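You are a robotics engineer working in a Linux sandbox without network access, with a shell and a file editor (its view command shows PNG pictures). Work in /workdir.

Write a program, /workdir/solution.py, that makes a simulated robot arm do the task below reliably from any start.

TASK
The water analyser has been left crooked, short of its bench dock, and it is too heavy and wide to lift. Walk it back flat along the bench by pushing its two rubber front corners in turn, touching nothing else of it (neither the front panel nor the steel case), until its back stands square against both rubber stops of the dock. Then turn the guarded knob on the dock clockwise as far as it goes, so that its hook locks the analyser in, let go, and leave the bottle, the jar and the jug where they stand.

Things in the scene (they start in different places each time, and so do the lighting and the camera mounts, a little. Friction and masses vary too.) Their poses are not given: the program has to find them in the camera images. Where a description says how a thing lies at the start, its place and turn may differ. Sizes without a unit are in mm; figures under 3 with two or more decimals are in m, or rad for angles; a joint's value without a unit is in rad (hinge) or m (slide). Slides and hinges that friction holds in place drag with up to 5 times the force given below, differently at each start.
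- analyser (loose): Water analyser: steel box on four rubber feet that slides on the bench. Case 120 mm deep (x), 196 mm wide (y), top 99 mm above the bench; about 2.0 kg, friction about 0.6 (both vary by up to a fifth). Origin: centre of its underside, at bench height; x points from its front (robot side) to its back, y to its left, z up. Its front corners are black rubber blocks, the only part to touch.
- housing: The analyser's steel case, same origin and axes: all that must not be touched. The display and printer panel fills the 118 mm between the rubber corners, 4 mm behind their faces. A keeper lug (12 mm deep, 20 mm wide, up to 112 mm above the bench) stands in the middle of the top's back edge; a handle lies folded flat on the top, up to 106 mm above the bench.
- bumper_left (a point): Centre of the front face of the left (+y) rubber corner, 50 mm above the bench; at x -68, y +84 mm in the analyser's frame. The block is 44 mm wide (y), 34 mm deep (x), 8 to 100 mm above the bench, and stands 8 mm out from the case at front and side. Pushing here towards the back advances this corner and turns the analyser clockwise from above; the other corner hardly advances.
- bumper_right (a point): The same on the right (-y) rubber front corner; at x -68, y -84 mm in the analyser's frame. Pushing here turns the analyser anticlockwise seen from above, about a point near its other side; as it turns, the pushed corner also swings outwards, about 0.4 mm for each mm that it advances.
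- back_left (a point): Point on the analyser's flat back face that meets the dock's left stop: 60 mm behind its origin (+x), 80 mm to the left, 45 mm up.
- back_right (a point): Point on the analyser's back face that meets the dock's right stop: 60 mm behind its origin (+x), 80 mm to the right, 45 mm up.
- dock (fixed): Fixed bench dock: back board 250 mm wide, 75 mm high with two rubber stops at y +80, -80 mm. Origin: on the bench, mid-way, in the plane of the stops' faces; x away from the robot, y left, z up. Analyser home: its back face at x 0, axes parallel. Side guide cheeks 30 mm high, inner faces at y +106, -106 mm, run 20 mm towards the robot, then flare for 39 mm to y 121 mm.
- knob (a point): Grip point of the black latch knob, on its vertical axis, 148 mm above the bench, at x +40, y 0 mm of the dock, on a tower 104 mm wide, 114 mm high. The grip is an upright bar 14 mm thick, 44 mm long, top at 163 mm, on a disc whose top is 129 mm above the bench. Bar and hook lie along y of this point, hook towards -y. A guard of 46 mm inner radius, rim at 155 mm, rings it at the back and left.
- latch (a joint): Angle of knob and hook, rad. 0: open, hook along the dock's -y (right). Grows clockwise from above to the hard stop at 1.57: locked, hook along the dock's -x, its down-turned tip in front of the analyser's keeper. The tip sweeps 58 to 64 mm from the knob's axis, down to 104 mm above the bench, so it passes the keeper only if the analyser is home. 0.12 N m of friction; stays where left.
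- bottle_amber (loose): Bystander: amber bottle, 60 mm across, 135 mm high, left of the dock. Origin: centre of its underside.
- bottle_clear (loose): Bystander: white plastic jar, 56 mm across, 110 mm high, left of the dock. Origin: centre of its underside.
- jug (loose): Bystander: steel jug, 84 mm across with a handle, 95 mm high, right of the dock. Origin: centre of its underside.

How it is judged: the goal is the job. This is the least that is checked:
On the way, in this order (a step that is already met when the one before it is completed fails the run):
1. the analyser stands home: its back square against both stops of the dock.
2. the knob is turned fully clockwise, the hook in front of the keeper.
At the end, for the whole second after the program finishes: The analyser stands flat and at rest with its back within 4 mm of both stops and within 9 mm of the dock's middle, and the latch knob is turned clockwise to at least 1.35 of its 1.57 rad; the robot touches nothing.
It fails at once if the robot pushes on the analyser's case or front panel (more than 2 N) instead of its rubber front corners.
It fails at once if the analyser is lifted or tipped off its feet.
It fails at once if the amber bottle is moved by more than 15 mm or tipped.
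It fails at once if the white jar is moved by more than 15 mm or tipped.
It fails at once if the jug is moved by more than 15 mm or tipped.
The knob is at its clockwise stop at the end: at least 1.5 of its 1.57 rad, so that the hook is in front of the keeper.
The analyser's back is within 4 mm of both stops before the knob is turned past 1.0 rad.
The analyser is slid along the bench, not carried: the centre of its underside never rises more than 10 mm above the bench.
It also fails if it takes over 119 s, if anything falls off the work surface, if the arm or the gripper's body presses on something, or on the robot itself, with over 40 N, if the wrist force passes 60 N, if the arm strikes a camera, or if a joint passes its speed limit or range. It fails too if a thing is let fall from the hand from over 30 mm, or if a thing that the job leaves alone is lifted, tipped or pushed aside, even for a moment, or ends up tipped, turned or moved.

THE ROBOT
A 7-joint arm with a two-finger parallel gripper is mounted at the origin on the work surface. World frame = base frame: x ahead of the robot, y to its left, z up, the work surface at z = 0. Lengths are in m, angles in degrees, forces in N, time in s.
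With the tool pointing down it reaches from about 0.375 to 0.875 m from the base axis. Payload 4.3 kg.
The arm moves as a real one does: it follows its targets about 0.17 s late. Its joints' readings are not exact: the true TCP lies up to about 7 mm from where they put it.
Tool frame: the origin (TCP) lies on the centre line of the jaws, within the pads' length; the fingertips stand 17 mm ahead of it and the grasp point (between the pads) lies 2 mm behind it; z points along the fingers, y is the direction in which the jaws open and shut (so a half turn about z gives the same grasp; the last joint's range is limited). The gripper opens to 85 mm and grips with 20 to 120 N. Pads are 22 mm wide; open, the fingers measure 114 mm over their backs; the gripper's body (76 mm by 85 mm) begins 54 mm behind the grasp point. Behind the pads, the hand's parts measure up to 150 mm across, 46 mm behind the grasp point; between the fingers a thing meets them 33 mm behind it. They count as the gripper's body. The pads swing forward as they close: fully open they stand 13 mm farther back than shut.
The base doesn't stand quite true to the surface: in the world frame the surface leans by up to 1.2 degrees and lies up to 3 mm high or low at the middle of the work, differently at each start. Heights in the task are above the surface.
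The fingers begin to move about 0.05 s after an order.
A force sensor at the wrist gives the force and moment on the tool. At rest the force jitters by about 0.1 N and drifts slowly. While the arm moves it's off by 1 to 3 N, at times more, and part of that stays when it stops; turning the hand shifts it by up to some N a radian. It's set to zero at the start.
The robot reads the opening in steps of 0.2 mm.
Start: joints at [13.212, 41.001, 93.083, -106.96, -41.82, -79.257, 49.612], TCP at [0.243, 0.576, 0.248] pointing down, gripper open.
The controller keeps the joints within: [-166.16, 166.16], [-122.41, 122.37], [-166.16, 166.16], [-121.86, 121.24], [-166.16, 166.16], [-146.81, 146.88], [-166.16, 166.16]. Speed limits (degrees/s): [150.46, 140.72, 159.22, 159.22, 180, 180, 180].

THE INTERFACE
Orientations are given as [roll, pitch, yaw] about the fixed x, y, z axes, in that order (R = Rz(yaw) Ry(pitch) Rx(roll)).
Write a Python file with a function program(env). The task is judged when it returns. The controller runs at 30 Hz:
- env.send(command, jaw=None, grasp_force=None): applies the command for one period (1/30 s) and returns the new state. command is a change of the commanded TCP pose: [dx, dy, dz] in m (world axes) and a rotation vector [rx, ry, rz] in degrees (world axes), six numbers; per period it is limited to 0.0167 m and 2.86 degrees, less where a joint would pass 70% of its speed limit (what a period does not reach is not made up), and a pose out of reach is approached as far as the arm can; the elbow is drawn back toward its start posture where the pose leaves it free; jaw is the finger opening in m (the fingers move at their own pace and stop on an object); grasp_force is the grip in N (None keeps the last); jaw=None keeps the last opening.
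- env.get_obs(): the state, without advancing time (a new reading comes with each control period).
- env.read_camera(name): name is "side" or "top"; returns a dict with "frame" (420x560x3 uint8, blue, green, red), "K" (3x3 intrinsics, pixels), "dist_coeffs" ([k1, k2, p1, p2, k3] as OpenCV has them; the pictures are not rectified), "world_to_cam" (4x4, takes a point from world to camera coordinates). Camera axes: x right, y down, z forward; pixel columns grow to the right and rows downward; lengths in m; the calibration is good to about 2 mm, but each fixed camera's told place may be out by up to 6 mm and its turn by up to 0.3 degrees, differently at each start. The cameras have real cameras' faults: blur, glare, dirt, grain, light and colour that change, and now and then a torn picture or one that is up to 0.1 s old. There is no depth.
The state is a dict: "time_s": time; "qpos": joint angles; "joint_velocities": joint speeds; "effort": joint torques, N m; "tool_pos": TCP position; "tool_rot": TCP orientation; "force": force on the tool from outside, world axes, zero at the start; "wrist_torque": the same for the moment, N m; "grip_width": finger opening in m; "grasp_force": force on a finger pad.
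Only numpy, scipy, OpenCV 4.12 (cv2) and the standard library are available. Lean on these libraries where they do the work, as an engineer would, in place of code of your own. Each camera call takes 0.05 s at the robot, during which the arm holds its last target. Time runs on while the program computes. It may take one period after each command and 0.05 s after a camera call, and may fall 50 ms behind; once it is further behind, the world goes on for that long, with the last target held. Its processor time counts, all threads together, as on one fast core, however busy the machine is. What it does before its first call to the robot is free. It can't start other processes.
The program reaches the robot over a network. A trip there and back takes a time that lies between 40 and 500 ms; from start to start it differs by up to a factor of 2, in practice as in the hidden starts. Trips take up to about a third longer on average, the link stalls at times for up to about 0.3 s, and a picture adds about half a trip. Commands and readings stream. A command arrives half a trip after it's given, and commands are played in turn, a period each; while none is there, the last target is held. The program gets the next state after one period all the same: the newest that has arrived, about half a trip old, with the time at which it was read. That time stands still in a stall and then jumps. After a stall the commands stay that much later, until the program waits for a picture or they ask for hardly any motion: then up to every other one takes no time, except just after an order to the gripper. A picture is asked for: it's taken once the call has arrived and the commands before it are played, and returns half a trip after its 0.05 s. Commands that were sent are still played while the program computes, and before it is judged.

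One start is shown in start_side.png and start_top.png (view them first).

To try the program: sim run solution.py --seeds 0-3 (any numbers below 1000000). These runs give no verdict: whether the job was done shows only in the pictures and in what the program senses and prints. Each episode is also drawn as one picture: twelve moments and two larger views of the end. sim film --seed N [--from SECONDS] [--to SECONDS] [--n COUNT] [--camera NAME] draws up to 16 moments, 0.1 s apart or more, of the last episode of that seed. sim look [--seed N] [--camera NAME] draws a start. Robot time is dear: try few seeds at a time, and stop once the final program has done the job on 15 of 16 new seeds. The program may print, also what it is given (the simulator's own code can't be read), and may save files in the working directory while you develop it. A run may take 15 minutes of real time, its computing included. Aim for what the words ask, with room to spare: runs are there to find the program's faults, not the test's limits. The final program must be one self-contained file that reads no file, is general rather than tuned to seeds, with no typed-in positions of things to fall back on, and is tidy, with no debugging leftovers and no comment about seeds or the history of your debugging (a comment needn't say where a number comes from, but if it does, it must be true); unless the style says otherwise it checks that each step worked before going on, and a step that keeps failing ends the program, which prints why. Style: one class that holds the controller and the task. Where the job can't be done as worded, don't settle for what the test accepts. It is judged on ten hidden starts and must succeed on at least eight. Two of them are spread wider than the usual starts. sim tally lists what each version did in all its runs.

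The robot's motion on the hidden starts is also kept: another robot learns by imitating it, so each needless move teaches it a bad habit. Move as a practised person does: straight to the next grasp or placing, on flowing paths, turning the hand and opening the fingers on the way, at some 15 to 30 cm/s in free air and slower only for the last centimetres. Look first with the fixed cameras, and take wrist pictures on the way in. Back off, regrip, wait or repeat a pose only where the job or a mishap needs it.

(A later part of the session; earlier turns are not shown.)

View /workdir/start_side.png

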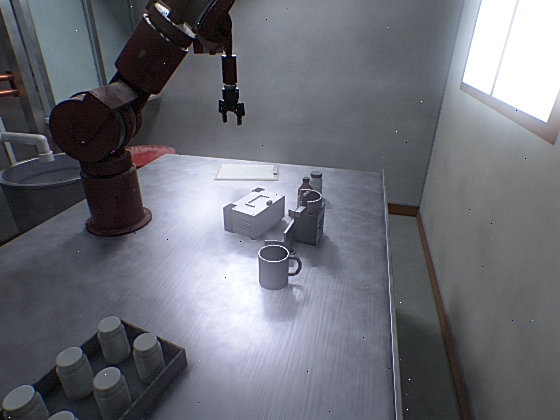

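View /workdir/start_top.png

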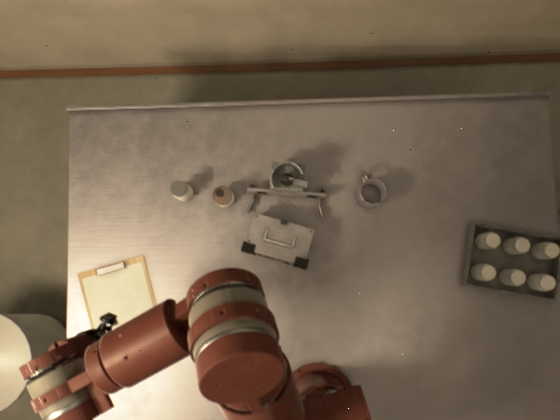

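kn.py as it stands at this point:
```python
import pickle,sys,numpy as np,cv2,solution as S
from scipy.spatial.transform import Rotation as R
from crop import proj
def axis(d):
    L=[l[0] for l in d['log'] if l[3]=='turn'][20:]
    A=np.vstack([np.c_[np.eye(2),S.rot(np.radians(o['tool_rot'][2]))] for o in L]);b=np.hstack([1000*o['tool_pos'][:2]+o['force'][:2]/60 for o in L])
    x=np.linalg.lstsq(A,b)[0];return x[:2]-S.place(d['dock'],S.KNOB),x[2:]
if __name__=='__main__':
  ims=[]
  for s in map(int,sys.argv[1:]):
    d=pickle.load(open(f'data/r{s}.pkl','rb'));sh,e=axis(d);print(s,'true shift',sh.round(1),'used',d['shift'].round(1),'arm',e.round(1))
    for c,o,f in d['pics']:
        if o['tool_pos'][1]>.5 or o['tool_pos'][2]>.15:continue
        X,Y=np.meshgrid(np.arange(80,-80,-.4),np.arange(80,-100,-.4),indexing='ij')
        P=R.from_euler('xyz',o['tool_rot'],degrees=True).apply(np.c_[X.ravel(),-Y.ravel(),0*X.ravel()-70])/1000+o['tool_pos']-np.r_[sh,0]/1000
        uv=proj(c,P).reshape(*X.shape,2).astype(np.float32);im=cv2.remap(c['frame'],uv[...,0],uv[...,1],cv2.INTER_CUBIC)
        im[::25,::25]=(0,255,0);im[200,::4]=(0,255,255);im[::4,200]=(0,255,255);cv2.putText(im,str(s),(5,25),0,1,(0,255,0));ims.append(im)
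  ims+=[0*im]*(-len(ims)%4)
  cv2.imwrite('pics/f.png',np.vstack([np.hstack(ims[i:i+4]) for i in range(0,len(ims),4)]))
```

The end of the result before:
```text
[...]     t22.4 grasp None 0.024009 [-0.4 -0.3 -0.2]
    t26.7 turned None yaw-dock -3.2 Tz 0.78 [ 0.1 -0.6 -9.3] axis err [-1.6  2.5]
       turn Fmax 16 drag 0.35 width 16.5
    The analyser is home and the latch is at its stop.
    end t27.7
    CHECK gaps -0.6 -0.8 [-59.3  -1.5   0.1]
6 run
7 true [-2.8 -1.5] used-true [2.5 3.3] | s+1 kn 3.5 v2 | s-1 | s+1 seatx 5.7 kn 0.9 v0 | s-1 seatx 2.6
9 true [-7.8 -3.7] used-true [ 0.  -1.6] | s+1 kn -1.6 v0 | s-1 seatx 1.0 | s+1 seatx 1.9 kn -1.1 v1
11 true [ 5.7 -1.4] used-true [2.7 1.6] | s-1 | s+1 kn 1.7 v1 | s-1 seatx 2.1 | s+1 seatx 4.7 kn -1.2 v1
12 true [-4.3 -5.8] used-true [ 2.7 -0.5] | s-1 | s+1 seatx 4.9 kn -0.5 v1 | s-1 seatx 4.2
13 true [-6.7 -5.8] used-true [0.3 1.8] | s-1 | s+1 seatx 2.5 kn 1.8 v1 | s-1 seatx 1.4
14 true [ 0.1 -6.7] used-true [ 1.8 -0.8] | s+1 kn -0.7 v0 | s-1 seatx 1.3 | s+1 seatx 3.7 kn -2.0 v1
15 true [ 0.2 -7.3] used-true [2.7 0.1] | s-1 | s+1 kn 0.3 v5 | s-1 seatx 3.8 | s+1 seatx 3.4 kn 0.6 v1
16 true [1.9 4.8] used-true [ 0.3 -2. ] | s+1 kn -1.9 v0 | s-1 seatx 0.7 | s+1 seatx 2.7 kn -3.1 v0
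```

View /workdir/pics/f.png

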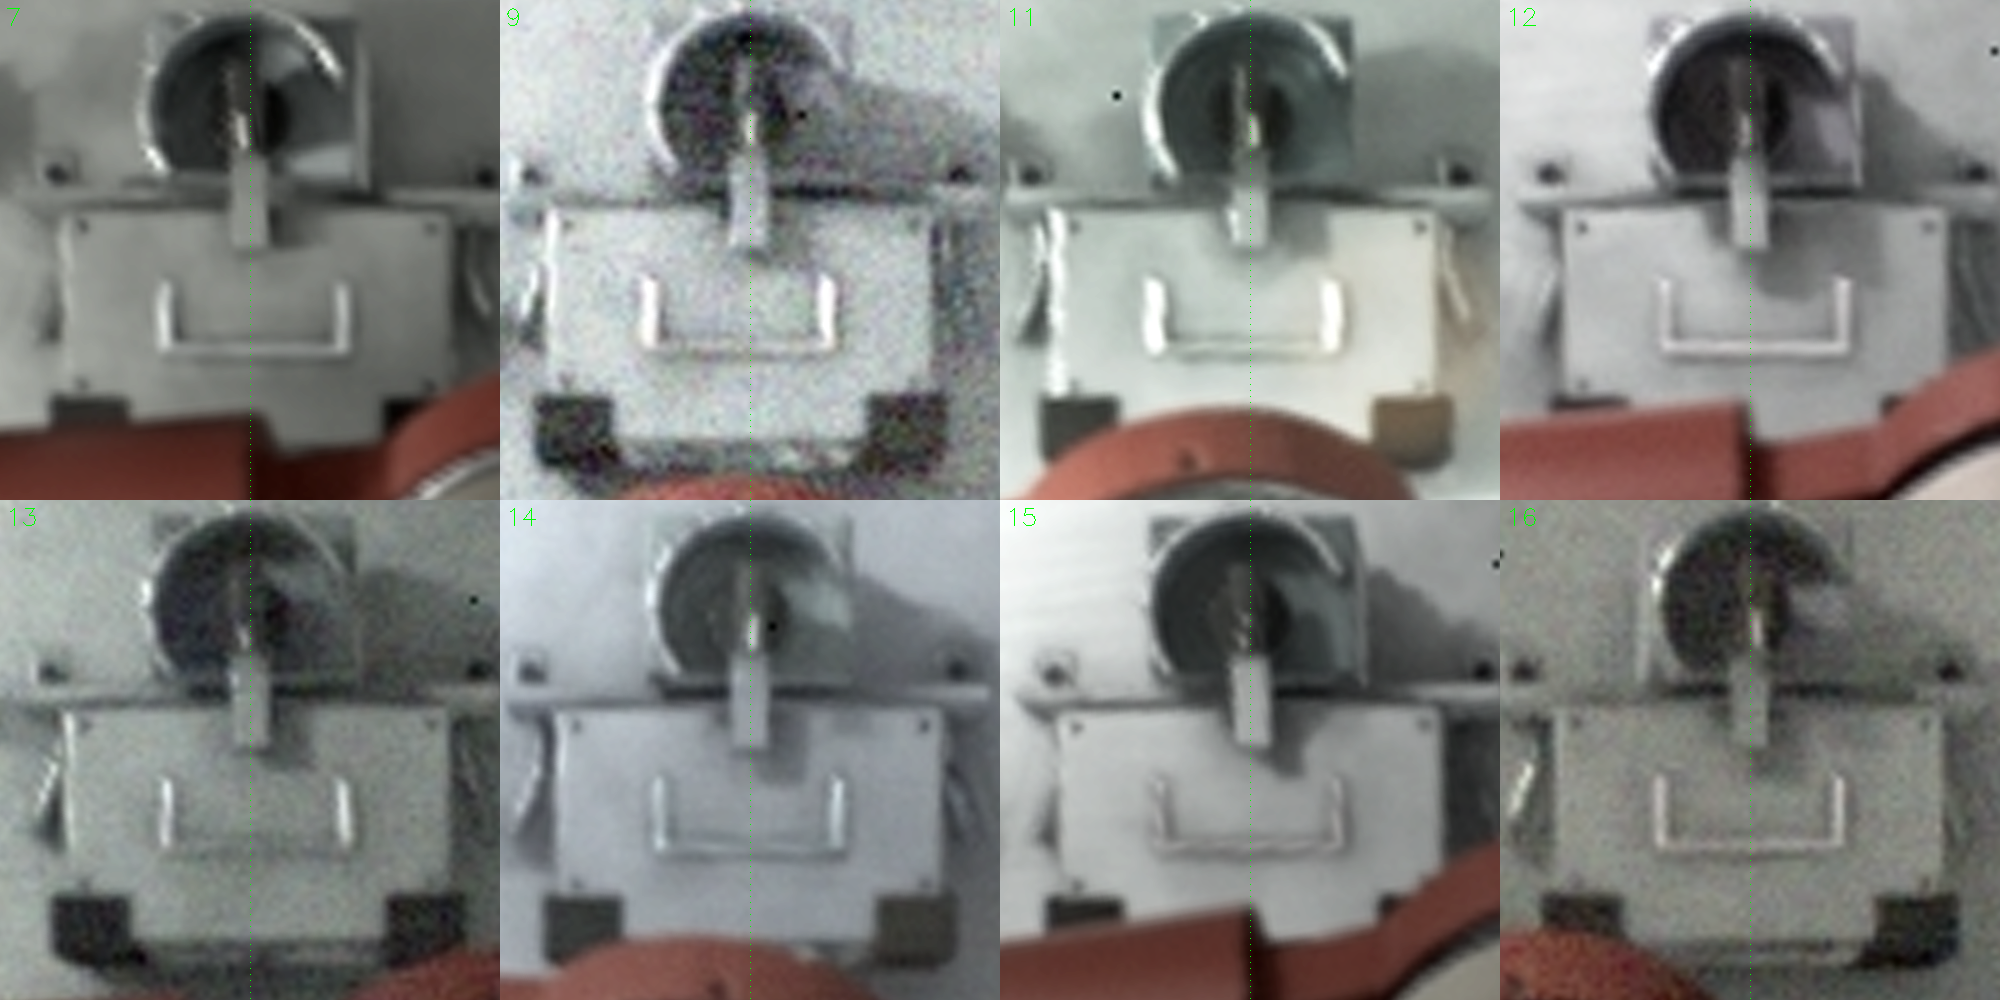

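```bash
cd /workdir; cat > pk.py <<'E'
import pickle,sys,numpy as np
np.set_printoptions(suppress=True,precision=1,linewidth=200,floatmode='fixed',sign=' ')
for a in sys.argv[1:]:
  s,ph=a.split(':');d=pickle.load(open(f'data/r{s}.pkl','rb'));L=[l for l in d['log'] if l[3]==ph];i=np.argmax([np.linalg.norm(l[0]['force']) for l in L]);print(a)
  for o,h,t,p in L[max(0,i-26):i+8:2]: print('%.2f'%o['time_s'],t,'|',o['tool_pos']*1000,'F',o['force'],o['qpos'])
E
python3 pk.py 12:push0 12:push1 7:push2
cat > mg.py <<'E'
import pickle,sys,numpy as np,solution as S
from scipy.spatial.transform import Rotation as R
from kn import axis
def tip(o):return o['tool_pos']*1000+R.from_euler('xyz',o['tool_rot'],degrees=True).apply([11,0,17])
for s in map(int,sys.argv[1:]):
    d=pickle.load(open(f'data/r{s}.pkl','rb'));sh,e=axis(d);out=str(s)
    for i,(a,b,side,*_) in enumerate(d['ev']):
        L=[l[0] for l in d['log'] if l[3]==f'push{i}'];T=np.array([tip(o) for o in L]);F=np.array([np.linalg.norm(o['force']) for o in L]);k=np.argmax(F>4.5)
        P=(T[:,:2]-sh-a[:2])@S.rot(a[2]);Q=(T[:,:2]-sh-b[:2])@S.rot(b[2]);j=k+Q[k:,0].argmax()
        m=(abs(P[:k,1])<72)&(T[:k,2]<110);cl=-68-P[:k][m,0].max() if m.any() else 99
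        out+=' | y %.0f>%.0f clr %.0f dz %.1f'%(side*P[k,1],side*Q[j,1],cl,max(T[k:j+1,2]-np.minimum.accumulate(T[k:j+1,2])))
    print(out)
E
python3 mg.py 7 9 11 12 13 14 15 16 5 10
```

```text
12:push0
6.31 [ 435.4   63.6   85.6] | [ 405.4   86.3   86.0] F [-12.4  14.2  13.4] [  27.8   33.3  -12.2 -119.6   14.4  -28.4   22.9]
6.36 [ 439.0   61.4   85.6] | [ 405.8   85.6   85.8] F [-18.7  16.3  22.2] [  27.5   33.4  -12.1 -119.6   14.3  -28.5   22.5]
6.42 [ 442.6   59.3   85.6] | [ 406.6   84.3   85.8] F [-24.5  17.8  29.0] [  27.1   33.4  -11.9 -119.5   14.0  -28.7   21.8]
6.50 [ 446.3   57.3   85.7] | [ 408.3   82.3   85.9] F [-28.9  15.1  30.1] [  26.5   33.4  -11.6 -119.3   13.6  -28.9   20.9]
6.57 [ 450.0   55.3   85.8] | [ 410.8   79.7   86.0] F [-24.9   7.9  19.0] [  25.9   33.4  -11.3 -119.1   13.2  -29.0   19.9]
6.63 [ 453.7   53.4   85.9] | [ 414.6   76.7   86.1] F [-18.0   3.3   9.7] [  25.1   33.4  -10.9 -118.9   12.7  -29.1   18.8]
6.64 [ 457.5   51.6   85.8] | [ 415.1   76.4   86.1] F [-17.4   3.0   9.0] [  25.0   33.4  -10.9 -118.8   12.6  -29.1   18.6]
6.71 [ 461.4   49.9   85.8] | [ 419.3   73.5   86.2] F [-16.3   3.8   8.8] [  24.3   33.4  -10.6 -118.6   12.1  -29.1   17.5]
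6.84 [ 465.2   48.3   85.7] | [ 424.1   68.7   85.9] F [-28.6   7.7  23.7] [  23.3   33.5  -10.1 -118.4   11.3  -28.9   15.2]
6.91 [ 469.1   46.7   85.7] | [ 427.5   66.5   85.8] F [-35.9   6.7  34.6] [  22.9   33.5   -9.9 -118.4   10.9  -28.5   14.1]
6.96 [ 473.0   45.2   85.8] | [ 430.4   64.7   85.8] F [-35.7   4.1  32.8] [  22.6   33.5   -9.8 -118.4   10.6  -28.2   13.2]
7.04 [ 477.0   43.8   85.9] | [ 436.4   61.8   85.8] F [-28.5  -1.1  21.0] [  22.1   33.5   -9.6 -118.4   10.2  -27.4   11.8]
7.11 [ 480.7   42.5   86.0] | [ 441.7   59.7   85.7] F [-23.2  -0.9  15.6] [  21.7   33.5   -9.4 -118.4    9.8  -26.6   10.6]
7.17 [ 483.7   41.6   86.0] | [ 445.5   57.8   85.4] F [-37.1   6.5  36.7] [  21.2   33.5   -9.2 -118.5    9.5  -26.0    9.3]
7.23 [ 486.0   40.9   86.1] | [ 447.9   56.3   85.1] F [-28.1   1.1  20.6] [  20.8   33.4   -8.9 -118.6    9.3  -25.5    8.3]
7.31 [ 487.6   40.4   86.2] | [ 452.1   54.2   84.9] F [-29.1   1.2  23.3] [  20.2   33.3   -8.6 -118.8    9.0  -24.7    6.8]
7.38 [ 488.4   40.2   86.3] | [ 456.0   52.3   84.9] F [-24.1   0.1  17.3] [  19.7   33.3   -8.3 -118.9    8.7  -24.0    5.5]
12:push1
10.28 [ 469.8  212.9   83.3] | [ 451.4  205.6   82.0] F [-0.3  0.6 -0.7] [  45.3   37.5  -16.5 -115.9   17.5  -18.6    7.7]
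10.35 [ 473.3  215.0   83.3] | [ 454.2  206.0   82.6] F [-0.4  0.5 -0.1] [  45.3   37.5  -16.5 -115.8   17.5  -18.2    7.8]
10.43 [ 477.2  217.3   83.3] | [ 456.7  206.3   82.9] F [-0.6  0.4  0.1] [  45.3   37.6  -16.6 -115.8   17.5  -17.9    7.8]
10.47 [ 481.1  219.5   83.3] | [ 458.2  206.5   83.1] F [-0.3  0.2 -0.1] [  45.3   37.6  -16.6 -115.7   17.5  -17.8    7.8]
10.54 [ 485.0  221.5   83.3] | [ 460.2  206.6   83.2] F [-0.9  0.3  0.2] [  45.3   37.7  -16.7 -115.5   17.5  -17.7    8.1]
10.62 [ 489.0  223.6   83.3] | [ 463.8  206.9   83.5] F [-14.1   4.3  -2.7] [  45.3   38.0  -16.9 -115.1   17.6  -17.8    8.6]
10.68 [ 493.0  225.5   83.3] | [ 466.4  207.7   83.6] F [-9.0  2.3 -2.7] [  45.5   38.2  -17.2 -114.7   17.7  -18.0    9.1]
10.77 [ 497.0  227.3   83.3] | [ 468.9  209.2   83.6] F [-10.5  -0.5  -0.7] [  45.9   38.7  -17.7 -114.0   17.9  -18.5   10.2]
10.83 [ 500.5  228.8   83.3] | [ 471.6  210.7   83.6] F [-10.1  -0.4  -0.1] [  46.3   39.1  -18.2 -113.3   18.0  -19.0   11.2]
10.90 [ 503.3  229.9   83.3] | [ 475.1  212.7   83.6] F [-10.7  -0.1  -0.7] [  46.8   39.6  -18.7 -112.5   18.1  -19.5   12.5]
10.96 [ 505.4  230.8   83.3] | [ 478.5  214.6   83.6] F [-10.4  -1.2   1.0] [  47.1   40.1  -19.0 -111.8   18.1  -20.0   13.7]
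11.03 [ 506.7  231.3   83.3] | [ 482.6  217.4   83.4] F [-14.7  -4.6   9.2] [  47.5   40.6  -19.4 -110.8   18.1  -20.6   15.5]
11.10 [ 507.2  231.3   83.3] | [ 485.8  219.4   83.1] F [-25.4  -4.9  22.8] [  47.7   41.1  -19.7 -110.1   17.8  -21.2   17.3]
11.17 [ 507.4  231.2   83.5] | [ 488.9  221.0   82.9] F [-34.8  -4.2  34.7] [  47.8   41.5  -19.8 -109.4   17.3  -21.8   19.1]
11.22 [ 507.6  231.2   83.7] | [ 491.6  222.4   82.9] F [-14.7   2.8   6.2] [  47.9   41.7  -19.8 -108.8   16.7  -22.1   20.6]
11.28 [ 507.8  231.2   83.8] | [ 497.2  224.3   83.5] F [-6.3  2.9 -5.3] [  47.9   42.0  -19.8 -108.2   15.9  -22.3   22.6]
11.37 [ 508.1  231.1   83.8] | [ 503.0  226.7   84.3] F [-5.7  1.8 -6.0] [  47.9   42.3  -19.7 -107.5   14.7  -22.6   25.0]
7:push2
14.85 [ 523.0  272.2   83.3] | [ 520.1  273.1   83.5] F [-13.7   0.1   8.6] [  38.7   38.5   -2.2 -109.8  -17.0  -23.9   58.2]
14.91 [ 523.2  272.2   83.4] | [ 520.4  273.1   83.5] F [-12.5   0.4   7.7] [  38.5   38.4   -1.9 -109.9  -17.5  -23.9   58.6]
14.97 [ 523.4  272.1   83.4] | [ 520.8  273.3   83.6] F [-11.5   0.5   5.5] [  38.2   38.3   -1.6 -110.0  -18.0  -23.9   59.1]
15.05 [ 523.6  272.1   83.5] | [ 521.1  273.3   83.6] F [-15.9   0.5   6.6] [  37.9   38.2   -1.3 -110.2  -18.5  -23.9   59.6]
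15.12 [ 523.9  272.0   83.5] | [ 521.2  273.4   83.4] F [-18.8  -0.3  10.3] [  37.7   38.2   -1.0 -110.3  -19.0  -23.9   60.1]
15.18 [ 522.5  272.2   83.5] | [ 521.3  273.4   83.4] F [-21.8  -0.5  12.6] [  37.5   38.1   -0.7 -110.4  -19.3  -23.9   60.5]
15.22 [ 522.3  272.2   83.5] | [ 521.3  273.4   83.4] F [-23.5  -1.0  14.0] [  37.4   38.1   -0.6 -110.4  -19.6  -23.9   60.7]
15.31 [ 521.3  272.3   83.5] | [ 521.5  273.5   83.3] F [-29.0  -2.3  17.3] [  37.1   38.0   -0.2 -110.6  -20.1  -23.9   61.3]
15.38 [ 518.6  272.7   83.5] | [ 521.5  273.5   83.3] F [-32.2  -2.0  20.4] [  36.9   37.9    0.1 -110.7  -20.6  -23.9   61.8]
15.44 [ 514.4  273.2   83.5] | [ 521.6  273.5   83.2] F [-33.7  -1.0  20.7] [  36.7   37.9    0.3 -110.8  -20.9  -23.9   62.1]
15.50 [ 509.5  273.8   83.5] | [ 521.6  273.6   83.2] F [-35.6  -1.2  21.2] [  36.6   37.8    0.5 -110.8  -21.2  -24.0   62.4]
15.58 [ 505.5  274.3   83.5] | [ 521.6  273.6   83.2] F [-38.4  -0.8  22.5] [  36.3   37.8    0.8 -110.9  -21.6  -24.0   62.9]
15.63 [ 503.1  274.6   83.5] | [ 521.7  273.5   83.2] F [-40.0  -0.7  23.7] [  36.2   37.7    1.0 -111.0  -21.9  -24.1   63.1]
15.72 [ 502.3  274.7   83.5] | [ 521.7  273.6   83.2] F [-41.5  -0.6  24.6] [  36.0   37.7    1.2 -111.1  -22.3  -24.1   63.6]
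7 | y 95>97 clr 99 dz 1.1 | y 81>84 clr 16 dz 2.5 | y 88>86 clr 22 dz 2.4 | y 82>82 clr 15 dz 0.4
9 | y 85>82 clr 99 dz 1.6 | y 85>84 clr 18 dz 2.8 | y 81>81 clr 21 dz 0.7
11 | y 76>79 clr 21 dz 0.7 | y 91>92 clr 19 dz 1.2 | y 82>81 clr 17 dz 2.3 | y 86>86 clr 22 dz 0.3
12 | y 83>83 clr 20 dz 1.6 | y 84>84 clr 20 dz 1.6 | y 85>84 clr 15 dz 0.5
13 | y 80>81 clr 21 dz 1.7 | y 88>87 clr 18 dz 1.6 | y 82>83 clr 19 dz 0.2
14 | y 90>91 clr 99 dz 0.7 | y 84>84 clr 12 dz 2.8 | y 84>84 clr 17 dz 0.5
15 | y 78>78 clr 20 dz 2.2 | y 91>94 clr 22 dz 1.3 | y 84>83 clr 19 dz 1.8 | y 85>85 clr 20 dz 0.0
16 | y 85>86 clr 99 dz 0.5 | y 86>84 clr 17 dz 2.9 | y 82>84 clr 17 dz 0.2
5 | y 82>82 clr 20 dz 0.5 | y 84>87 clr 22 dz 1.4 | y 85>82 clr 17 dz 0.8 | y 84>84 clr 20 dz 0.5
10 | y 87>85 clr 99 dz 0.6 | y 86>85 clr 16 dz 0.5 | y 79>78 clr 24 dz 0.3 | y 84>84 clr 16 dz 0.3
```

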